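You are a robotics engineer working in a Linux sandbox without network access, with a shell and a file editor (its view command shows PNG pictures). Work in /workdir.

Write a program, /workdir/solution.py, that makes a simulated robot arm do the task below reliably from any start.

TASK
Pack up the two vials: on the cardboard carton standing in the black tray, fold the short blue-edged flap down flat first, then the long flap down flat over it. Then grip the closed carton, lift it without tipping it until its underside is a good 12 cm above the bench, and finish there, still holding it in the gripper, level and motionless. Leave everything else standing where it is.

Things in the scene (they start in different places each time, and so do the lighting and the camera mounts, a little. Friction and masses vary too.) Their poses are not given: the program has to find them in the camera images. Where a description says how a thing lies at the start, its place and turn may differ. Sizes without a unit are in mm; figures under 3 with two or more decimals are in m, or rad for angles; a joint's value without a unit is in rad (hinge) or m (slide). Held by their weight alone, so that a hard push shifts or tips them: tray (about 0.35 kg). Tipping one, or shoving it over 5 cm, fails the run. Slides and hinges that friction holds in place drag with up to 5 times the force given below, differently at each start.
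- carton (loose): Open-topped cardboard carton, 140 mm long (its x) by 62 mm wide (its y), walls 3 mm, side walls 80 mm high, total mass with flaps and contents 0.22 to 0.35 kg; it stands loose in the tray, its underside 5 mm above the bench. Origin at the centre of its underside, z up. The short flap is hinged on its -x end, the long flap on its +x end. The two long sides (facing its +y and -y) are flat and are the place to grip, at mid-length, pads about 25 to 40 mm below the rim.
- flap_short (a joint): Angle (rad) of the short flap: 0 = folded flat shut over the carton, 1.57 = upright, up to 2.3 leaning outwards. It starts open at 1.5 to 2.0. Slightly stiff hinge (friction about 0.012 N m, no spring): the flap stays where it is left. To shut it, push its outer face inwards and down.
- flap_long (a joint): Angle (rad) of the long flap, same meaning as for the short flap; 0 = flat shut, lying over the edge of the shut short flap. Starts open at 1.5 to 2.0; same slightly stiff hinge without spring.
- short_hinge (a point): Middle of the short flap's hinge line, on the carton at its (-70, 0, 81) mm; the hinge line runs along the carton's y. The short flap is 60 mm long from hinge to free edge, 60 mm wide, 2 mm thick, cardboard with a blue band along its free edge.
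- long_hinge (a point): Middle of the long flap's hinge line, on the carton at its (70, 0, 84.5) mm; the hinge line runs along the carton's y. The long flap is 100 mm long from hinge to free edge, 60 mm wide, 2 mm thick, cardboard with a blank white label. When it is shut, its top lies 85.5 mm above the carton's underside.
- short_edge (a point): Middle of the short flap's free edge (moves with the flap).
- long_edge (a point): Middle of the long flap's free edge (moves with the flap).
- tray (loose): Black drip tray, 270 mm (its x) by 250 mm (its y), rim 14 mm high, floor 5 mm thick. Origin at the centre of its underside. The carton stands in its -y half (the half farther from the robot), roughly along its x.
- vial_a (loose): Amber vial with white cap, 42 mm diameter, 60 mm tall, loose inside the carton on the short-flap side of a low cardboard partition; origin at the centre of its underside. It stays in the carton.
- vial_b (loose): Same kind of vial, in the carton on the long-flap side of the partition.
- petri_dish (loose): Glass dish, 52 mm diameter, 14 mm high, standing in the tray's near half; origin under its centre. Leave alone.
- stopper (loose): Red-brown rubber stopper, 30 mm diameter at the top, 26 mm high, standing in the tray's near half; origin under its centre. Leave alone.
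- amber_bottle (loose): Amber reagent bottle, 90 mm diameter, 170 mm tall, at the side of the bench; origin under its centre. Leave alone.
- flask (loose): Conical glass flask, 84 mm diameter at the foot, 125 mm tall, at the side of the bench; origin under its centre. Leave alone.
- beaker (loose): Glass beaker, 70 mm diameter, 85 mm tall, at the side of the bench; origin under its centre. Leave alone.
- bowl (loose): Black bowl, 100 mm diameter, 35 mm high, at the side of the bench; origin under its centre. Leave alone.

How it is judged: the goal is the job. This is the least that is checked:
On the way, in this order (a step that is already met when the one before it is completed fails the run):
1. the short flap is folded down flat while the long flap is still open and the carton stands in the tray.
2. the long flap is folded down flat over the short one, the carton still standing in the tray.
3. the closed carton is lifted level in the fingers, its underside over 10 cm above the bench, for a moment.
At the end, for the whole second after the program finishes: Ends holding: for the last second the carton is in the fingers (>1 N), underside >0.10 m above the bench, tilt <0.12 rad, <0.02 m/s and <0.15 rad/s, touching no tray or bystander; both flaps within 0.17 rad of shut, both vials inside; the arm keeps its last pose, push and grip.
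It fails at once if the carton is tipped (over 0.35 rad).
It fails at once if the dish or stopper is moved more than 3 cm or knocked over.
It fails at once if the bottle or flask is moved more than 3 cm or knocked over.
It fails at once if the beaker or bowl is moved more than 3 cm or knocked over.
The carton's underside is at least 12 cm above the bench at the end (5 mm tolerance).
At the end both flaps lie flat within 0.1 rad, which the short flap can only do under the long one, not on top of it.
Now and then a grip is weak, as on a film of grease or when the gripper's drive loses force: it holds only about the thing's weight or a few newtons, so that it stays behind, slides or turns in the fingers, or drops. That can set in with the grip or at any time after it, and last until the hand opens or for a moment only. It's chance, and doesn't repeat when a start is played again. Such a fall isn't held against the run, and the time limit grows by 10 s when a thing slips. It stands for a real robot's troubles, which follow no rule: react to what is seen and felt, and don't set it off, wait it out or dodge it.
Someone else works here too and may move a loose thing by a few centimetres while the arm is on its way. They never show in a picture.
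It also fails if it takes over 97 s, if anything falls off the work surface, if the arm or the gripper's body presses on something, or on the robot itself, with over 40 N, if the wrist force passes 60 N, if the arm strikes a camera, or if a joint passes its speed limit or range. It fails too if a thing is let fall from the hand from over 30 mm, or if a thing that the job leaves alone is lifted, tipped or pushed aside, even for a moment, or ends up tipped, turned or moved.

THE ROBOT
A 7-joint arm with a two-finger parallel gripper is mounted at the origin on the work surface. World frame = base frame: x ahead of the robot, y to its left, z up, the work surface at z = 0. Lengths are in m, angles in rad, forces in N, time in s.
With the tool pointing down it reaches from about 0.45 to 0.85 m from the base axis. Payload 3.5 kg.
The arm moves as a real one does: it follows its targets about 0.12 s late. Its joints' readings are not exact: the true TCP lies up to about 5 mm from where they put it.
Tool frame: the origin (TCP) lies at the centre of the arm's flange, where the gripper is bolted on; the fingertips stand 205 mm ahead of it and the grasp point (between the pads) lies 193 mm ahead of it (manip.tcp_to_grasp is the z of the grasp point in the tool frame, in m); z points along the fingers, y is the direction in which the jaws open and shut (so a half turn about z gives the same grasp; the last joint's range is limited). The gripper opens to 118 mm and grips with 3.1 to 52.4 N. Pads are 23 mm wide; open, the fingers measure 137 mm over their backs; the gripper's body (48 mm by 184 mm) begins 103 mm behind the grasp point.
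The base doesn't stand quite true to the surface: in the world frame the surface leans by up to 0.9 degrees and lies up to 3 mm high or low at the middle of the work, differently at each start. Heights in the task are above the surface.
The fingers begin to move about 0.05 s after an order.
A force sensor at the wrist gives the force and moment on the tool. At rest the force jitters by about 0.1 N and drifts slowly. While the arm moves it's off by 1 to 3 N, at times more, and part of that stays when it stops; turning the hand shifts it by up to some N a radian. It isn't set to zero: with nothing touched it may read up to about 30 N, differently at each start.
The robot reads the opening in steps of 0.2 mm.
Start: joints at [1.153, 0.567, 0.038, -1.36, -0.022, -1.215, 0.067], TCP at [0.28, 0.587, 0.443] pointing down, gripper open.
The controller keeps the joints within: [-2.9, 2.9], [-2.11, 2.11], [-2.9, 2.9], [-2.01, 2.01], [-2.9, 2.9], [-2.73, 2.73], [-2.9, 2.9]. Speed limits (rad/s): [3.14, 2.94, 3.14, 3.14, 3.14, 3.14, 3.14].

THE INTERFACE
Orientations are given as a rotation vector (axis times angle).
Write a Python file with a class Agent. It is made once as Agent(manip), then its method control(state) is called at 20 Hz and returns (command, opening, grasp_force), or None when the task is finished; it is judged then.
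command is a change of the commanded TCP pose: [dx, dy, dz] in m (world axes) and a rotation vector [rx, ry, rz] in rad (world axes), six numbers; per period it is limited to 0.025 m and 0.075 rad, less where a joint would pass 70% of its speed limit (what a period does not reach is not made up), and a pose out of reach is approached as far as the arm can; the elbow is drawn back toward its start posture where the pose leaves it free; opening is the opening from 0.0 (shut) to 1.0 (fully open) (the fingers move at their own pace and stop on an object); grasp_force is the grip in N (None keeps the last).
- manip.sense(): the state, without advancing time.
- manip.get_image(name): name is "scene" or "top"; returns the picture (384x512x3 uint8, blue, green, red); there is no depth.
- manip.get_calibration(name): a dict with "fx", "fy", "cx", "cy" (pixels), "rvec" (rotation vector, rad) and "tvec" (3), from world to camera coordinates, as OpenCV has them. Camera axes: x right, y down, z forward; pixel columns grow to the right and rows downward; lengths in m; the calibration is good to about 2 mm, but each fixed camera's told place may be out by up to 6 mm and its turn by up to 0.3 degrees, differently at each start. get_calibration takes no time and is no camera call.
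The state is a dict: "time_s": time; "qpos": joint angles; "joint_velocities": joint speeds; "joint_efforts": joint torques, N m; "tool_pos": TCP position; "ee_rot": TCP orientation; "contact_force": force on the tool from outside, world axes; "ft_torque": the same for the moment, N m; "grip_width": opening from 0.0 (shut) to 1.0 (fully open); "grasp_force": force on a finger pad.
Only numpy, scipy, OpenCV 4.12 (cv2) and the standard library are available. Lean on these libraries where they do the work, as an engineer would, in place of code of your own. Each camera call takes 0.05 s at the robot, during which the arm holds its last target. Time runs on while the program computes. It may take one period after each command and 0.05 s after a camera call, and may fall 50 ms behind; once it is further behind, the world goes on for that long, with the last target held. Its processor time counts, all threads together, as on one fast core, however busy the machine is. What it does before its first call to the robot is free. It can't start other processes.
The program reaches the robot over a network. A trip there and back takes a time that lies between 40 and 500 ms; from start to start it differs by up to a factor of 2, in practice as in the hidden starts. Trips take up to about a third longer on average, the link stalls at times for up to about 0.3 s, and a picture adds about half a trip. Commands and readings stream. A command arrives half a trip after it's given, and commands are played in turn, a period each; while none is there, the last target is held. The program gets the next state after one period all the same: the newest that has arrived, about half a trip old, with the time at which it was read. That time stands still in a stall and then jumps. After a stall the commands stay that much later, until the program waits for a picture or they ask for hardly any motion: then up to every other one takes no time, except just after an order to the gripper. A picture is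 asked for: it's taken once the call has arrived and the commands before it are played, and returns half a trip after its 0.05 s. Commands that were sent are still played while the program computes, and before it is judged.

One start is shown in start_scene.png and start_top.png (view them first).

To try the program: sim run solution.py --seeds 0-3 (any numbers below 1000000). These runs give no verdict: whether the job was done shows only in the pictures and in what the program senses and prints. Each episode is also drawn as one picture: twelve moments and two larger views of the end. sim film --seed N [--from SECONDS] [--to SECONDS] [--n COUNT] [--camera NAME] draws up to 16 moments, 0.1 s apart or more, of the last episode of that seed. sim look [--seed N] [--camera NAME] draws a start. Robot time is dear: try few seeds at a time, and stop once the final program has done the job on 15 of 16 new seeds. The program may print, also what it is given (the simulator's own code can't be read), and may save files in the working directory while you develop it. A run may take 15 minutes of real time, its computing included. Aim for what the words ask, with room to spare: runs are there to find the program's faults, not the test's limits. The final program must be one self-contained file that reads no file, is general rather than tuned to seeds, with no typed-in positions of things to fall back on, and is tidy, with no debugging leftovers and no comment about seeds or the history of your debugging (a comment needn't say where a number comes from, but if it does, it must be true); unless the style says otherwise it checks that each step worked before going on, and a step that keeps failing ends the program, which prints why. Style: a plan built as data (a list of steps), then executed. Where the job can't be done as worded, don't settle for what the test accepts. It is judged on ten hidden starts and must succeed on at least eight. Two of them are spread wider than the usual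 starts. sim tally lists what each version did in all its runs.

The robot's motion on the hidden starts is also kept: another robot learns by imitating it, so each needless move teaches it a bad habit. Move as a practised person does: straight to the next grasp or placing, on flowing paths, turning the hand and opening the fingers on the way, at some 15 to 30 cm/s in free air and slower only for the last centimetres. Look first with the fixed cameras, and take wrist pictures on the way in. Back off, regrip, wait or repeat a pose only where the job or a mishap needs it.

View /workdir/start_scene.png

View /workdir/start_top.png

```bash
cd /workdir; ls -la; sim --help; sim run --help; sim look --help; sim film --help; python3 -V; nproc
```

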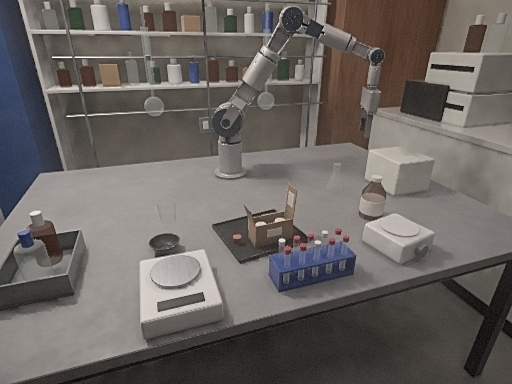

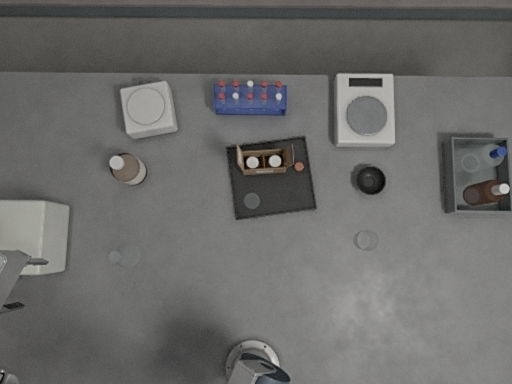

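```text
total 524
drwxr-xr-x  3 agent agent   4096 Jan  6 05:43 .
drwxr-xr-x 23 root  root    4096 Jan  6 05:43 ..
drwxr-xr-x  2 agent agent   4096 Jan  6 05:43 pics
-rw-r--r--  1 agent agent 281724 Jan  1  1970 start_scene.png
-rw-r--r--  1 agent agent 240388 Jan  1  1970 start_top.png
usage: sim [-h] {run,look,film,tally} ...

positional arguments:
  {run,look,film,tally}

options:
  -h, --help            show this help message and exit
usage: sim run [-h] [--seeds SEEDS] [--film] program

positional arguments:
  program

options:
  -h, --help     show this help message and exit
  --seeds SEEDS
  --film
usage: sim look [-h] [--seed SEED] [--camera CAMERA]

options:
  -h, --help       show this help message and exit
  --seed SEED
  --camera CAMERA
usage: sim film [-h] [--seed SEED] [--from START] [--to STOP] [--n N]
                [--camera CAMERA]

options:
  -h, --help       show this help message and exit
  --seed SEED
  --from START
  --to STOP
  --n N
  --camera CAMERA
Python 3.13.15
4
```

```bash
cd /workdir; sim look --seed 1; ls pics; sim look --seed 2 --camera top; ls pics; sim tally; python3 -c "import cv2,scipy,numpy;print(cv2.__version__,scipy.__version__,numpy.__version__)"; pip list 2>/dev/null
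```

```text
picture: /workdir/pics/look_1.png
look_1.png
picture: /workdir/pics/look_2.png
look_1.png
look_2.png
no runs yet
4.12.0 1.16.1 2.3.5
```

View /workdir/pics/look_1.png

View /workdir/pics/look_2.png

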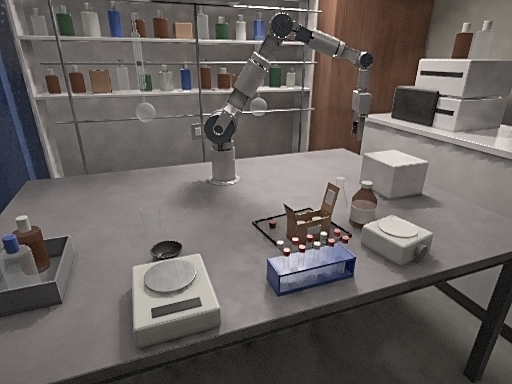

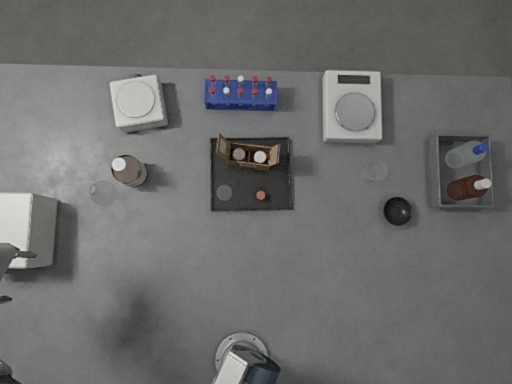

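```bash
cd /workdir; mkdir -p data; cat > cap.py <<'E'
import numpy as np, pickle, time, os
class Agent:
    def __init__(s, m):
        s.m=m
    def control(s, st):
        m=s.m
        d={'st':st,'cal':{n:m.get_calibration(n) for n in('scene','top')}}
        d['img']={n:[m.get_image(n) for _ in range(2)] for n in('scene','top')}
        print(st, d['cal'], m.sense()['time_s'], [a for a in dir(m) if not a.startswith('_')], m.tcp_to_grasp)
        k=len(os.listdir('data'))
        pickle.dump(d,open('data/c_%d.pkl'%int(time.time()*1000),'wb'))
        return None
E
time sim run cap.py --seeds 0-1; ls data pics
```

```text
seed 0: ran (2.16 s)
  peaks (forces smoothed over 0.04 s; joint_speed as a share of its limit): {'wrist_N': 0.12, 'joint_speed': 0.0}
  printed:
    {'time_s': 0.0, 'qpos': array([ 1.15280151,  0.56744335,  0.0386088 , -1.36060759, -0.02201629,
           -1.21530083,  0.06700273]), 'joint_velocities': array([-1.05401916e-03, -9.17911119e-04, -1.59908666e-03, -7.37923599e-06,
            1.01407840e-03,  1.74918829e-03,  1.57141314e-06]), 'joint_efforts': array([-1.44643322e-01, -5.51009432e+01, -1.67223072e+00,  1.17957322e+01,
           -5.67025387e-01, -1.49758419e-02,  4.53296474e-02]), 'tool_pos': array([0.27963997, 0.58676772, 0.44225909]), 'ee_rot': array([ 2.65608000e+00,  1.67644803e+00, -1.81133073e-03]), 'contact_force': array([  5.34526256,  10.3580396 , -17.35510256]), 'ft_torque': array([ 0.23968639, -0.31307586, -0.11460005]), 'grasp_force': 0.0, 'grip_width': 0.9997286295793759} {'scene': {'fx': 319.5834146749934, 'fy': 319.5834146749934, 'cx': 257.63850268598924, 'cy': 193.28801299377608, 'rvec': array([ 1.69720937,  1.21185131, -0.76326642]), 'tvec': array([-0.15794076, -0.08507948,  1.67216034])}, 'top': {'fx': 383.13694599904795, 'fy': 383.13694599904795, 'cx': 253.31607991014482, 'cy': 195.31779384369926, 'rvec': array([ 2.14831496, -2.16496086,  0.12336019]), 'tvec': array([-0.02400003,  0.53203711,  1.21113789])}} 0.8083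 ['IKError', 'get_calibration', 'get_image', 'sense', 'tcp_to_grasp'] 0.193
seed 1: ran (2.4 s)
  peaks (forces smoothed over 0.04 s; joint_speed as a share of its limit): {'wrist_N': 0.11, 'joint_speed': 0.0}
  printed:
    {'time_s': 0.0, 'qpos': array([ 1.15281615,  0.56743406,  0.0386105 , -1.36061278, -0.02201291,
           -1.21530049,  0.06699906]), 'joint_velocities': array([-1.29179860e-03, -8.49333962e-05,  1.55711062e-03,  1.36814156e-03,
            7.35430438e-04,  3.23981479e-04,  5.55324028e-04]), 'joint_efforts': array([-5.29248120e-01, -5.43667008e+01, -1.71616429e+00,  1.53758306e+01,
           -5.41991690e-01,  3.17594901e-02,  4.45370645e-02]), 'tool_pos': array([0.27962915, 0.58676977, 0.44226297]), 'ee_rot': array([ 2.65606913e+00,  1.67647585e+00, -1.80911373e-03]), 'contact_force': array([ 1.56581364, -9.81441331, -4.47362342]), 'ft_torque': array([-0.10346008,  0.03499723, -0.12648027]), 'grasp_force': 0.0, 'grip_width': 0.9997286295793759} {'scene': {'fx': 319.5834146749934, 'fy': 319.5834146749934, 'cx': 257.63850268598924, 'cy': 193.28801299377608, 'rvec': array([ 1.68392347,  1.16622037, -0.77471746]), 'tvec': array([-0.17669647, -0.07419255,  1.6654542 ])}, 'top': {'fx': 383.13694599904795, 'fy': 383.13694599904795, 'cx': 253.31607991014482, 'cy': 195.31779384369926, 'rvec': array([ 2.13854729, -2.18218693,  0.12565628]), 'tvec': array([-0.00213479,  0.52890917,  1.23266341])}} 1.025 ['IKError', 'get_calibration', 'get_image', 'sense', 'tcp_to_grasp'] 0.193
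2 run
data:
c_1799214259701.pkl
c_1799214260334.pkl

pics:
look_1.png
look_2.png

real	0m3.955s
user	0m0.019s
sys	0m0.011s
```

```bash
cd /workdir; rm data/*; sed -i '/print(st/d' cap.py; for s in $(seq 0 19); do sim run cap.py --seeds $s >/dev/null; mv data/c_*.pkl data/s$s.pkl; done
cat > mont.py <<'E'
import pickle,cv2,numpy as np
for cam in('top','scene'):
  for part in (0,1):
    T=[]
    for s in range(part*10,part*10+10):
        d=pickle.load(open(f'data/s{s}.pkl','rb'));c=d['cal'][cam]
        K=np.array([[c['fx'],0,c['cx']],[0,c['fy'],c['cy']],[0,0,1]])
        u=cv2.projectPoints(np.array([[0.62,0,0.05]]),c['rvec'],c['tvec'],K,None)[0].ravel().astype(int)
        im=d['img'][cam][0][u[1]-55:u[1]+55,u[0]-70:u[0]+70]
        im=cv2.resize(im,None,fx=3.5,fy=3.5,interpolation=cv2.INTER_CUBIC)
        cv2.putText(im,str(s),(5,20),0,.7,(0,255,255),2);T.append(im)
        if s==0:
            R=cv2.Rodrigues(c['rvec'])[0];print(cam,-R.T@c['tvec'],R[2])
    T+= [T[0]*0]*2
    cv2.imwrite(f'pics/m_{cam}{part}.png',np.vstack([np.hstack(T[i:i+4]) for i in (0,4,8)]))
E
python3 mont.py
```

View /workdir/pics/m_top0.png

View /workdir/pics/m_scene0.png

View /workdir/pics/m_top1.png

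View /workdir/pics/m_scene1.png

```text
top [ 0.38278765 -0.03486005  1.26599876] [ 0.11990425  0.0054336  -0.99277059]
scene [ 1.51765735 -0.37586695  0.61947093] [-0.85606838  0.30738396 -0.41552621]
```

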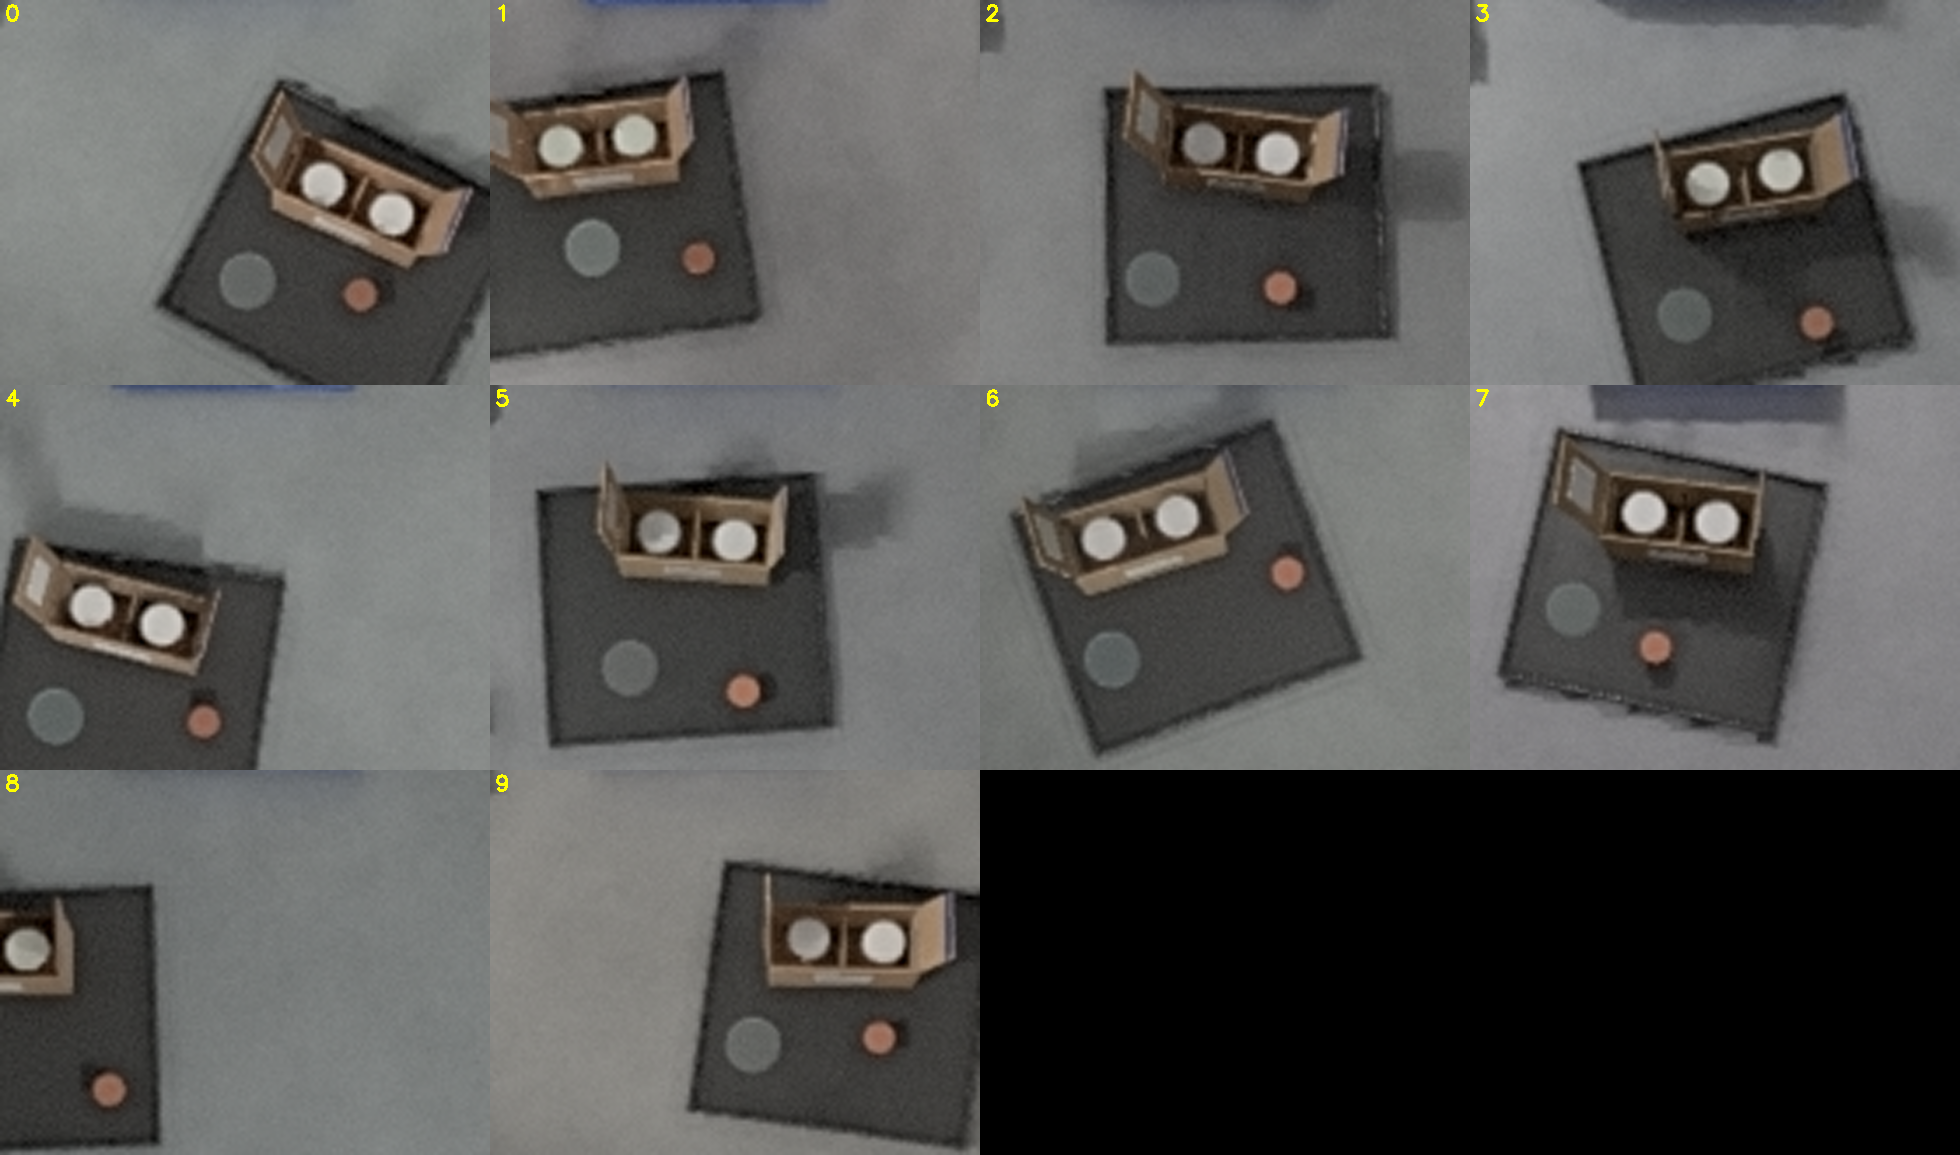

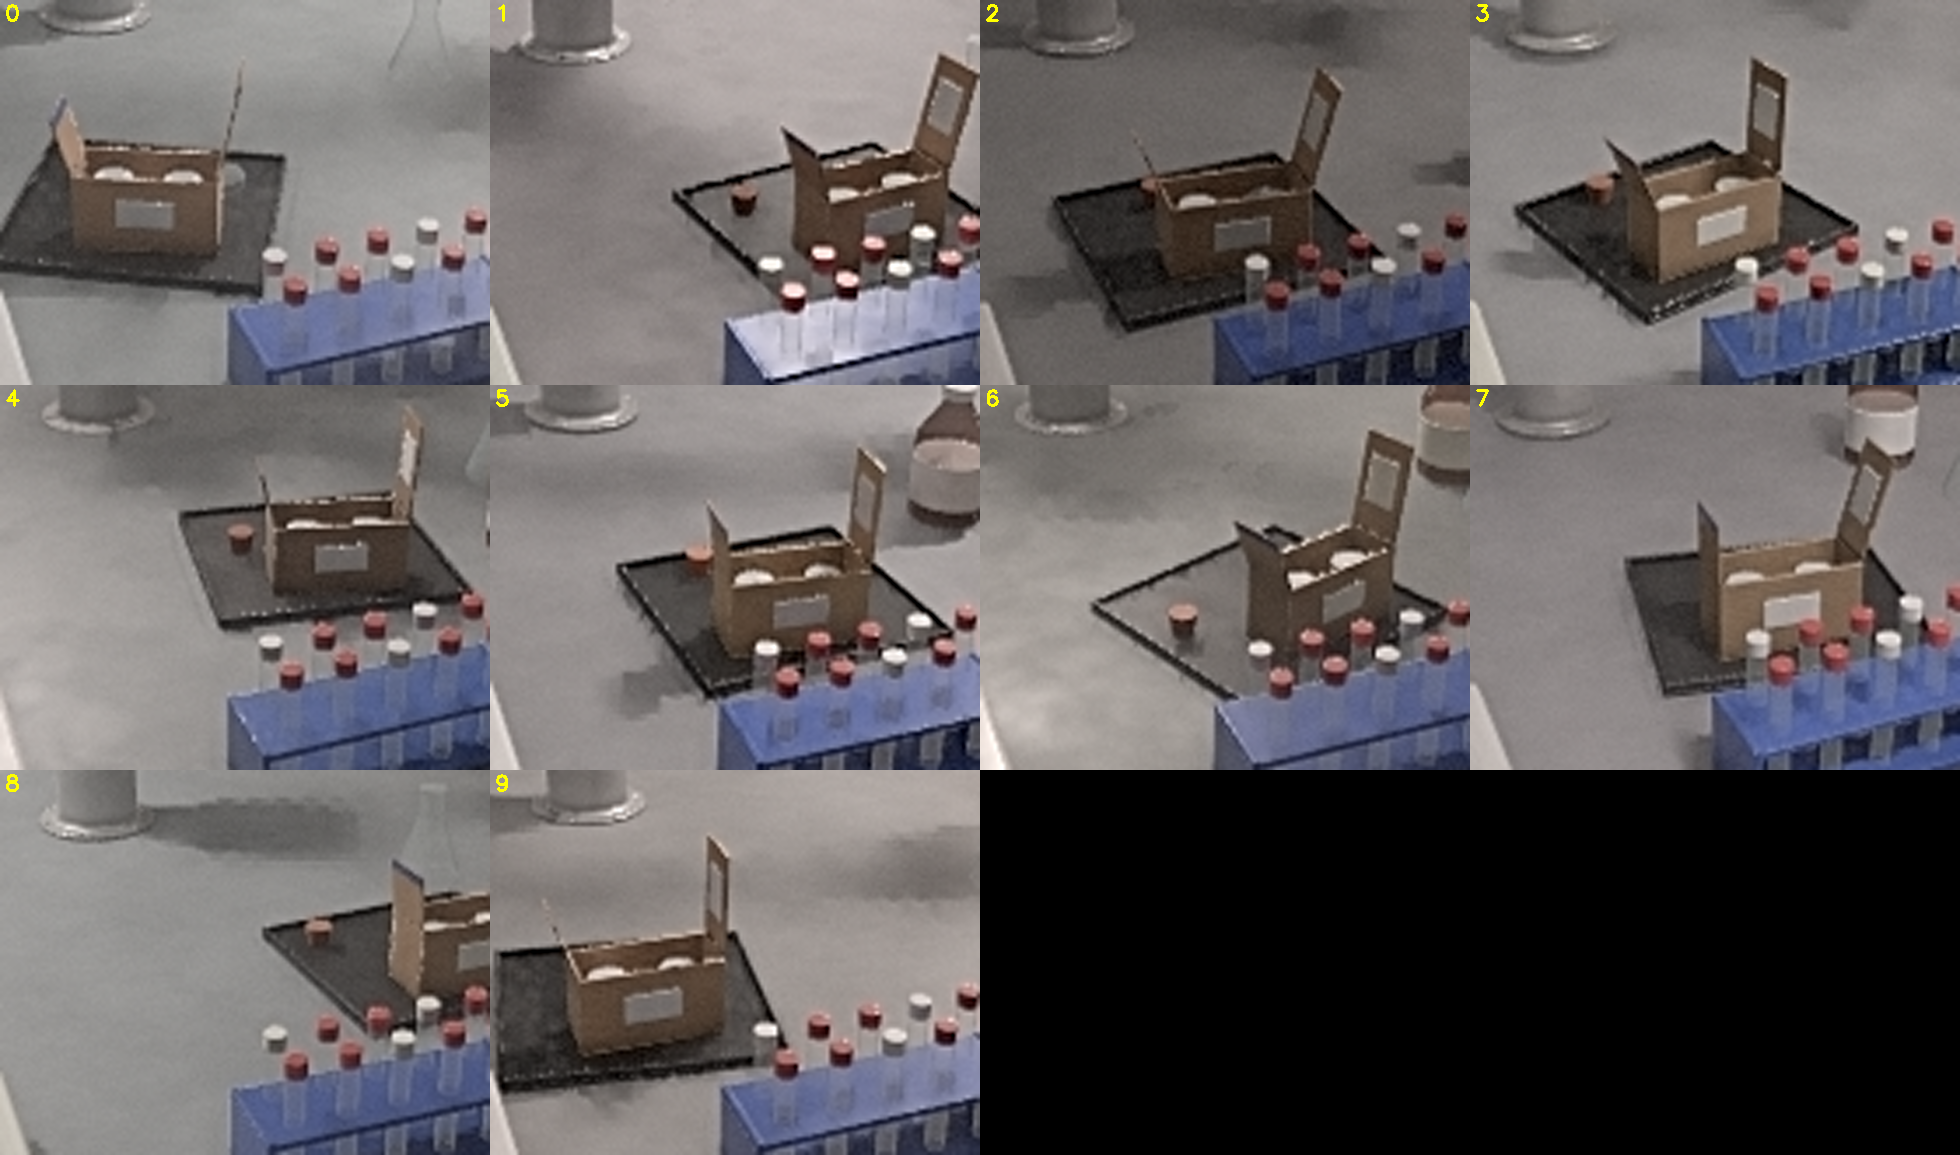

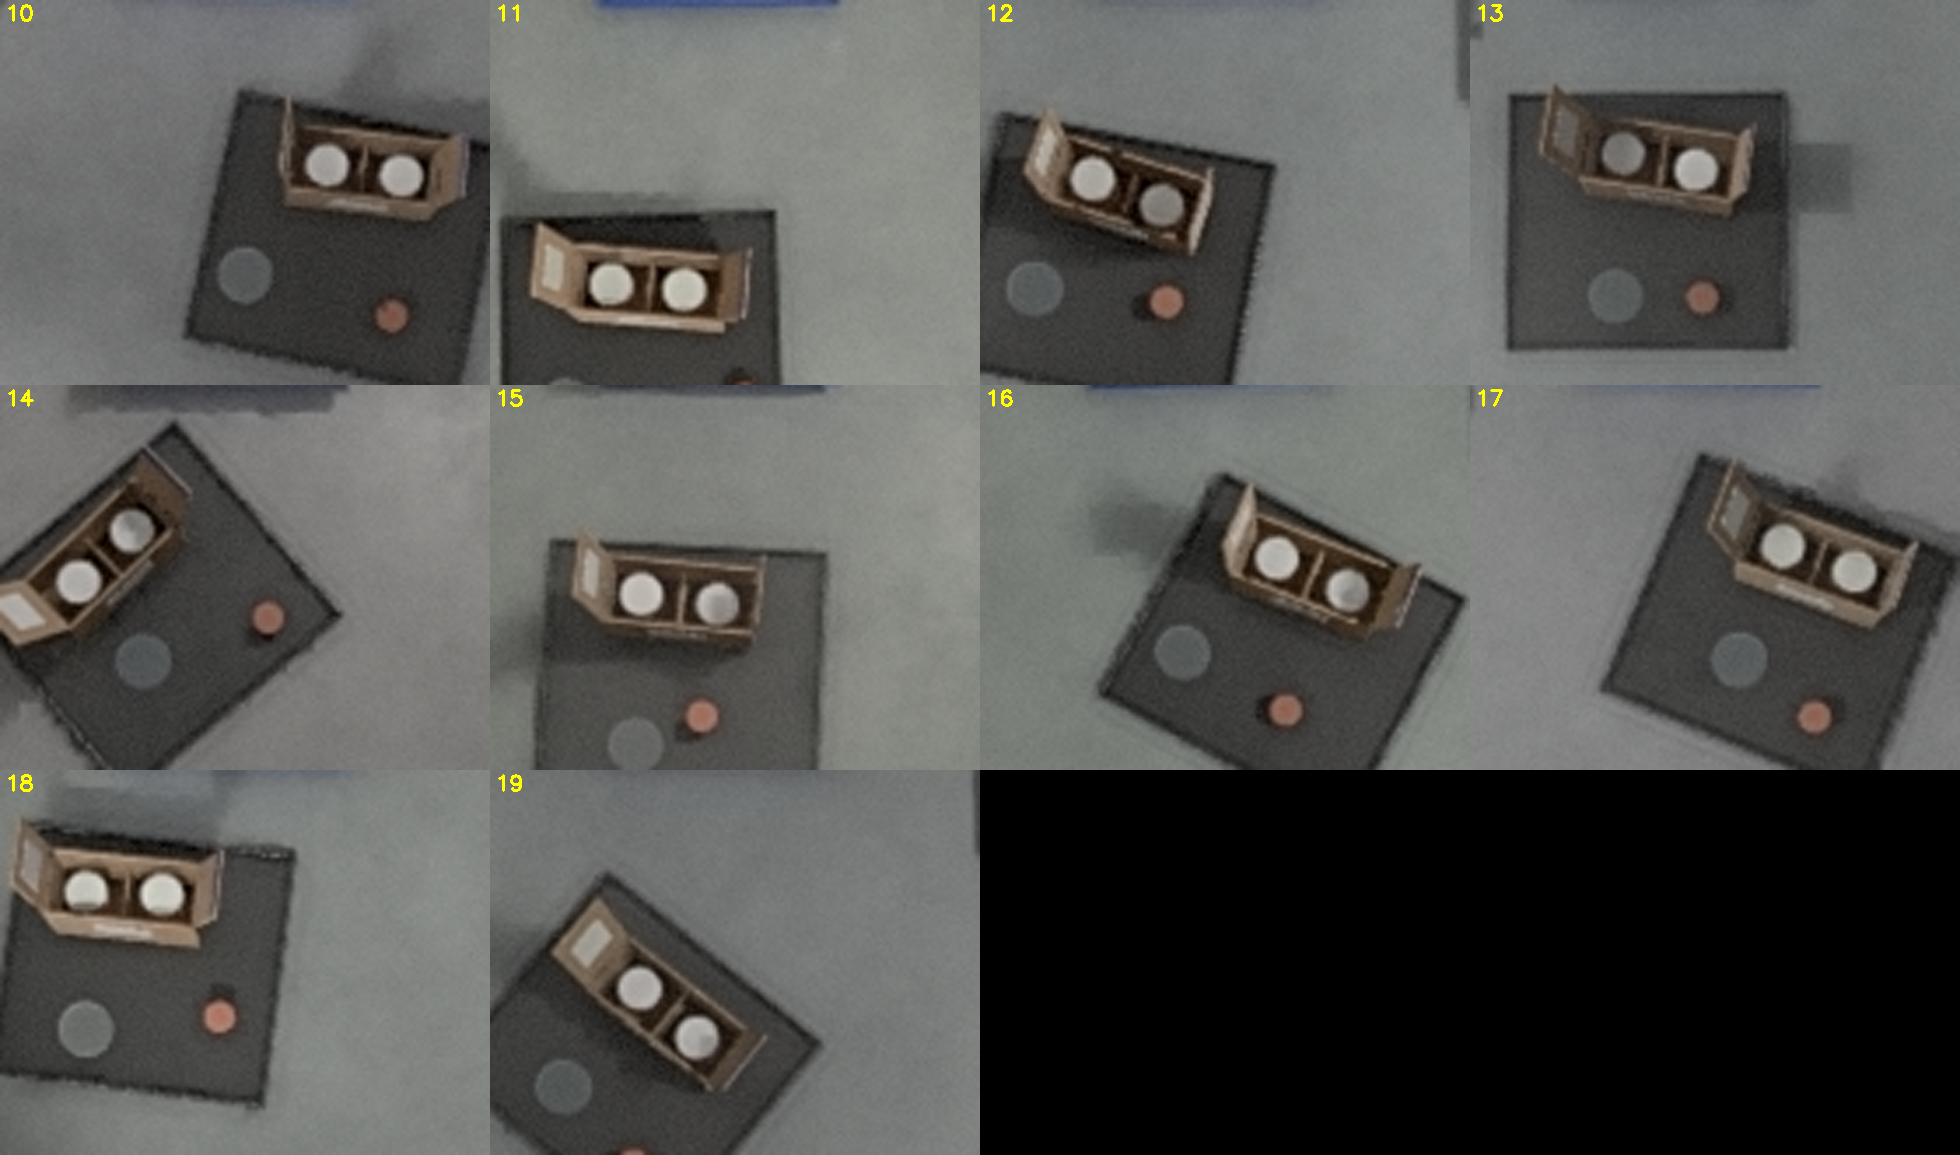

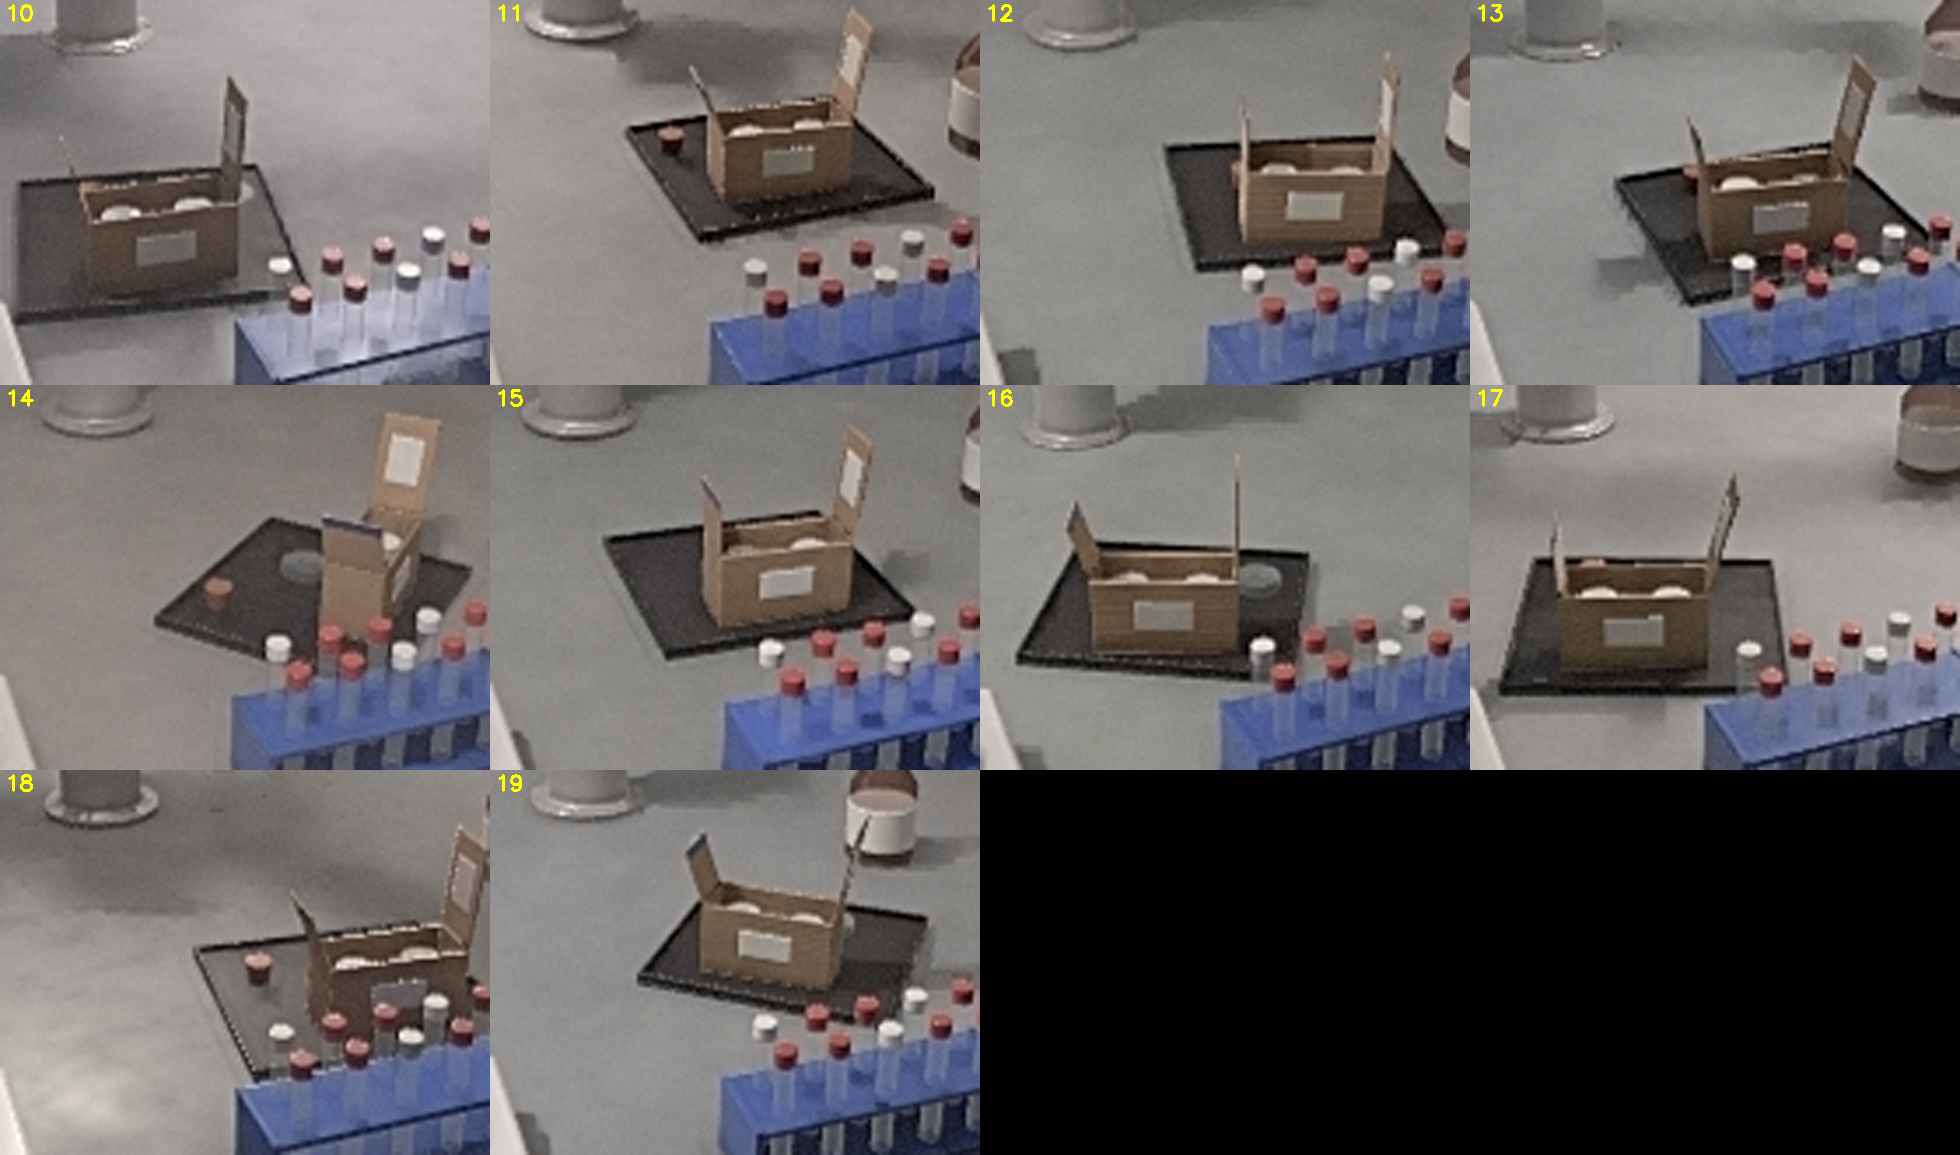

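```bash
cd /workdir; cat > col.py <<'E'
import pickle,cv2,numpy as np
T=[]
for s in (1,2,6,7,8,14,18,19):
    d=pickle.load(open(f'data/s{s}.pkl','rb'))
    row=[]
    for cam in('top','scene'):
        c=d['cal'][cam]
        K=np.array([[c['fx'],0,c['cx']],[0,c['fy'],c['cy']],[0,0,1]])
        u=cv2.projectPoints(np.array([[0.62,0.15,0.07]]),c['rvec'],c['tvec'],K,None)[0].ravel().astype(int)
        full=d['img'][cam][0].astype(np.float32)
        g=np.median(full[150:260,100:400].reshape(-1,3),0); full*=g.mean()/g
        im=full[u[1]-45:u[1]+45,u[0]-90:u[0]+90]
        b,g,r=cv2.split(im); S=b+g+r+30
        a=(r-b)/S; h=(g-b)/np.maximum(r-b,3)
        if cam=='scene' or s in(8,14):
          v=[im.clip(0,255).astype(np.uint8),cv2.applyColorMap((a/0.3*255).clip(0,255).astype(np.uint8),cv2.COLORMAP_JET),cv2.applyColorMap((h*255*(a>.06)).clip(0,255).astype(np.uint8),cv2.COLORMAP_JET)]
          T.append(cv2.resize(np.hstack(v),None,fx=2.4,fy=2.4,interpolation=cv2.INTER_NEAREST))
cv2.imwrite('pics/col.png',np.vstack(T))
E
python3 col.py
```

View /workdir/pics/col.png

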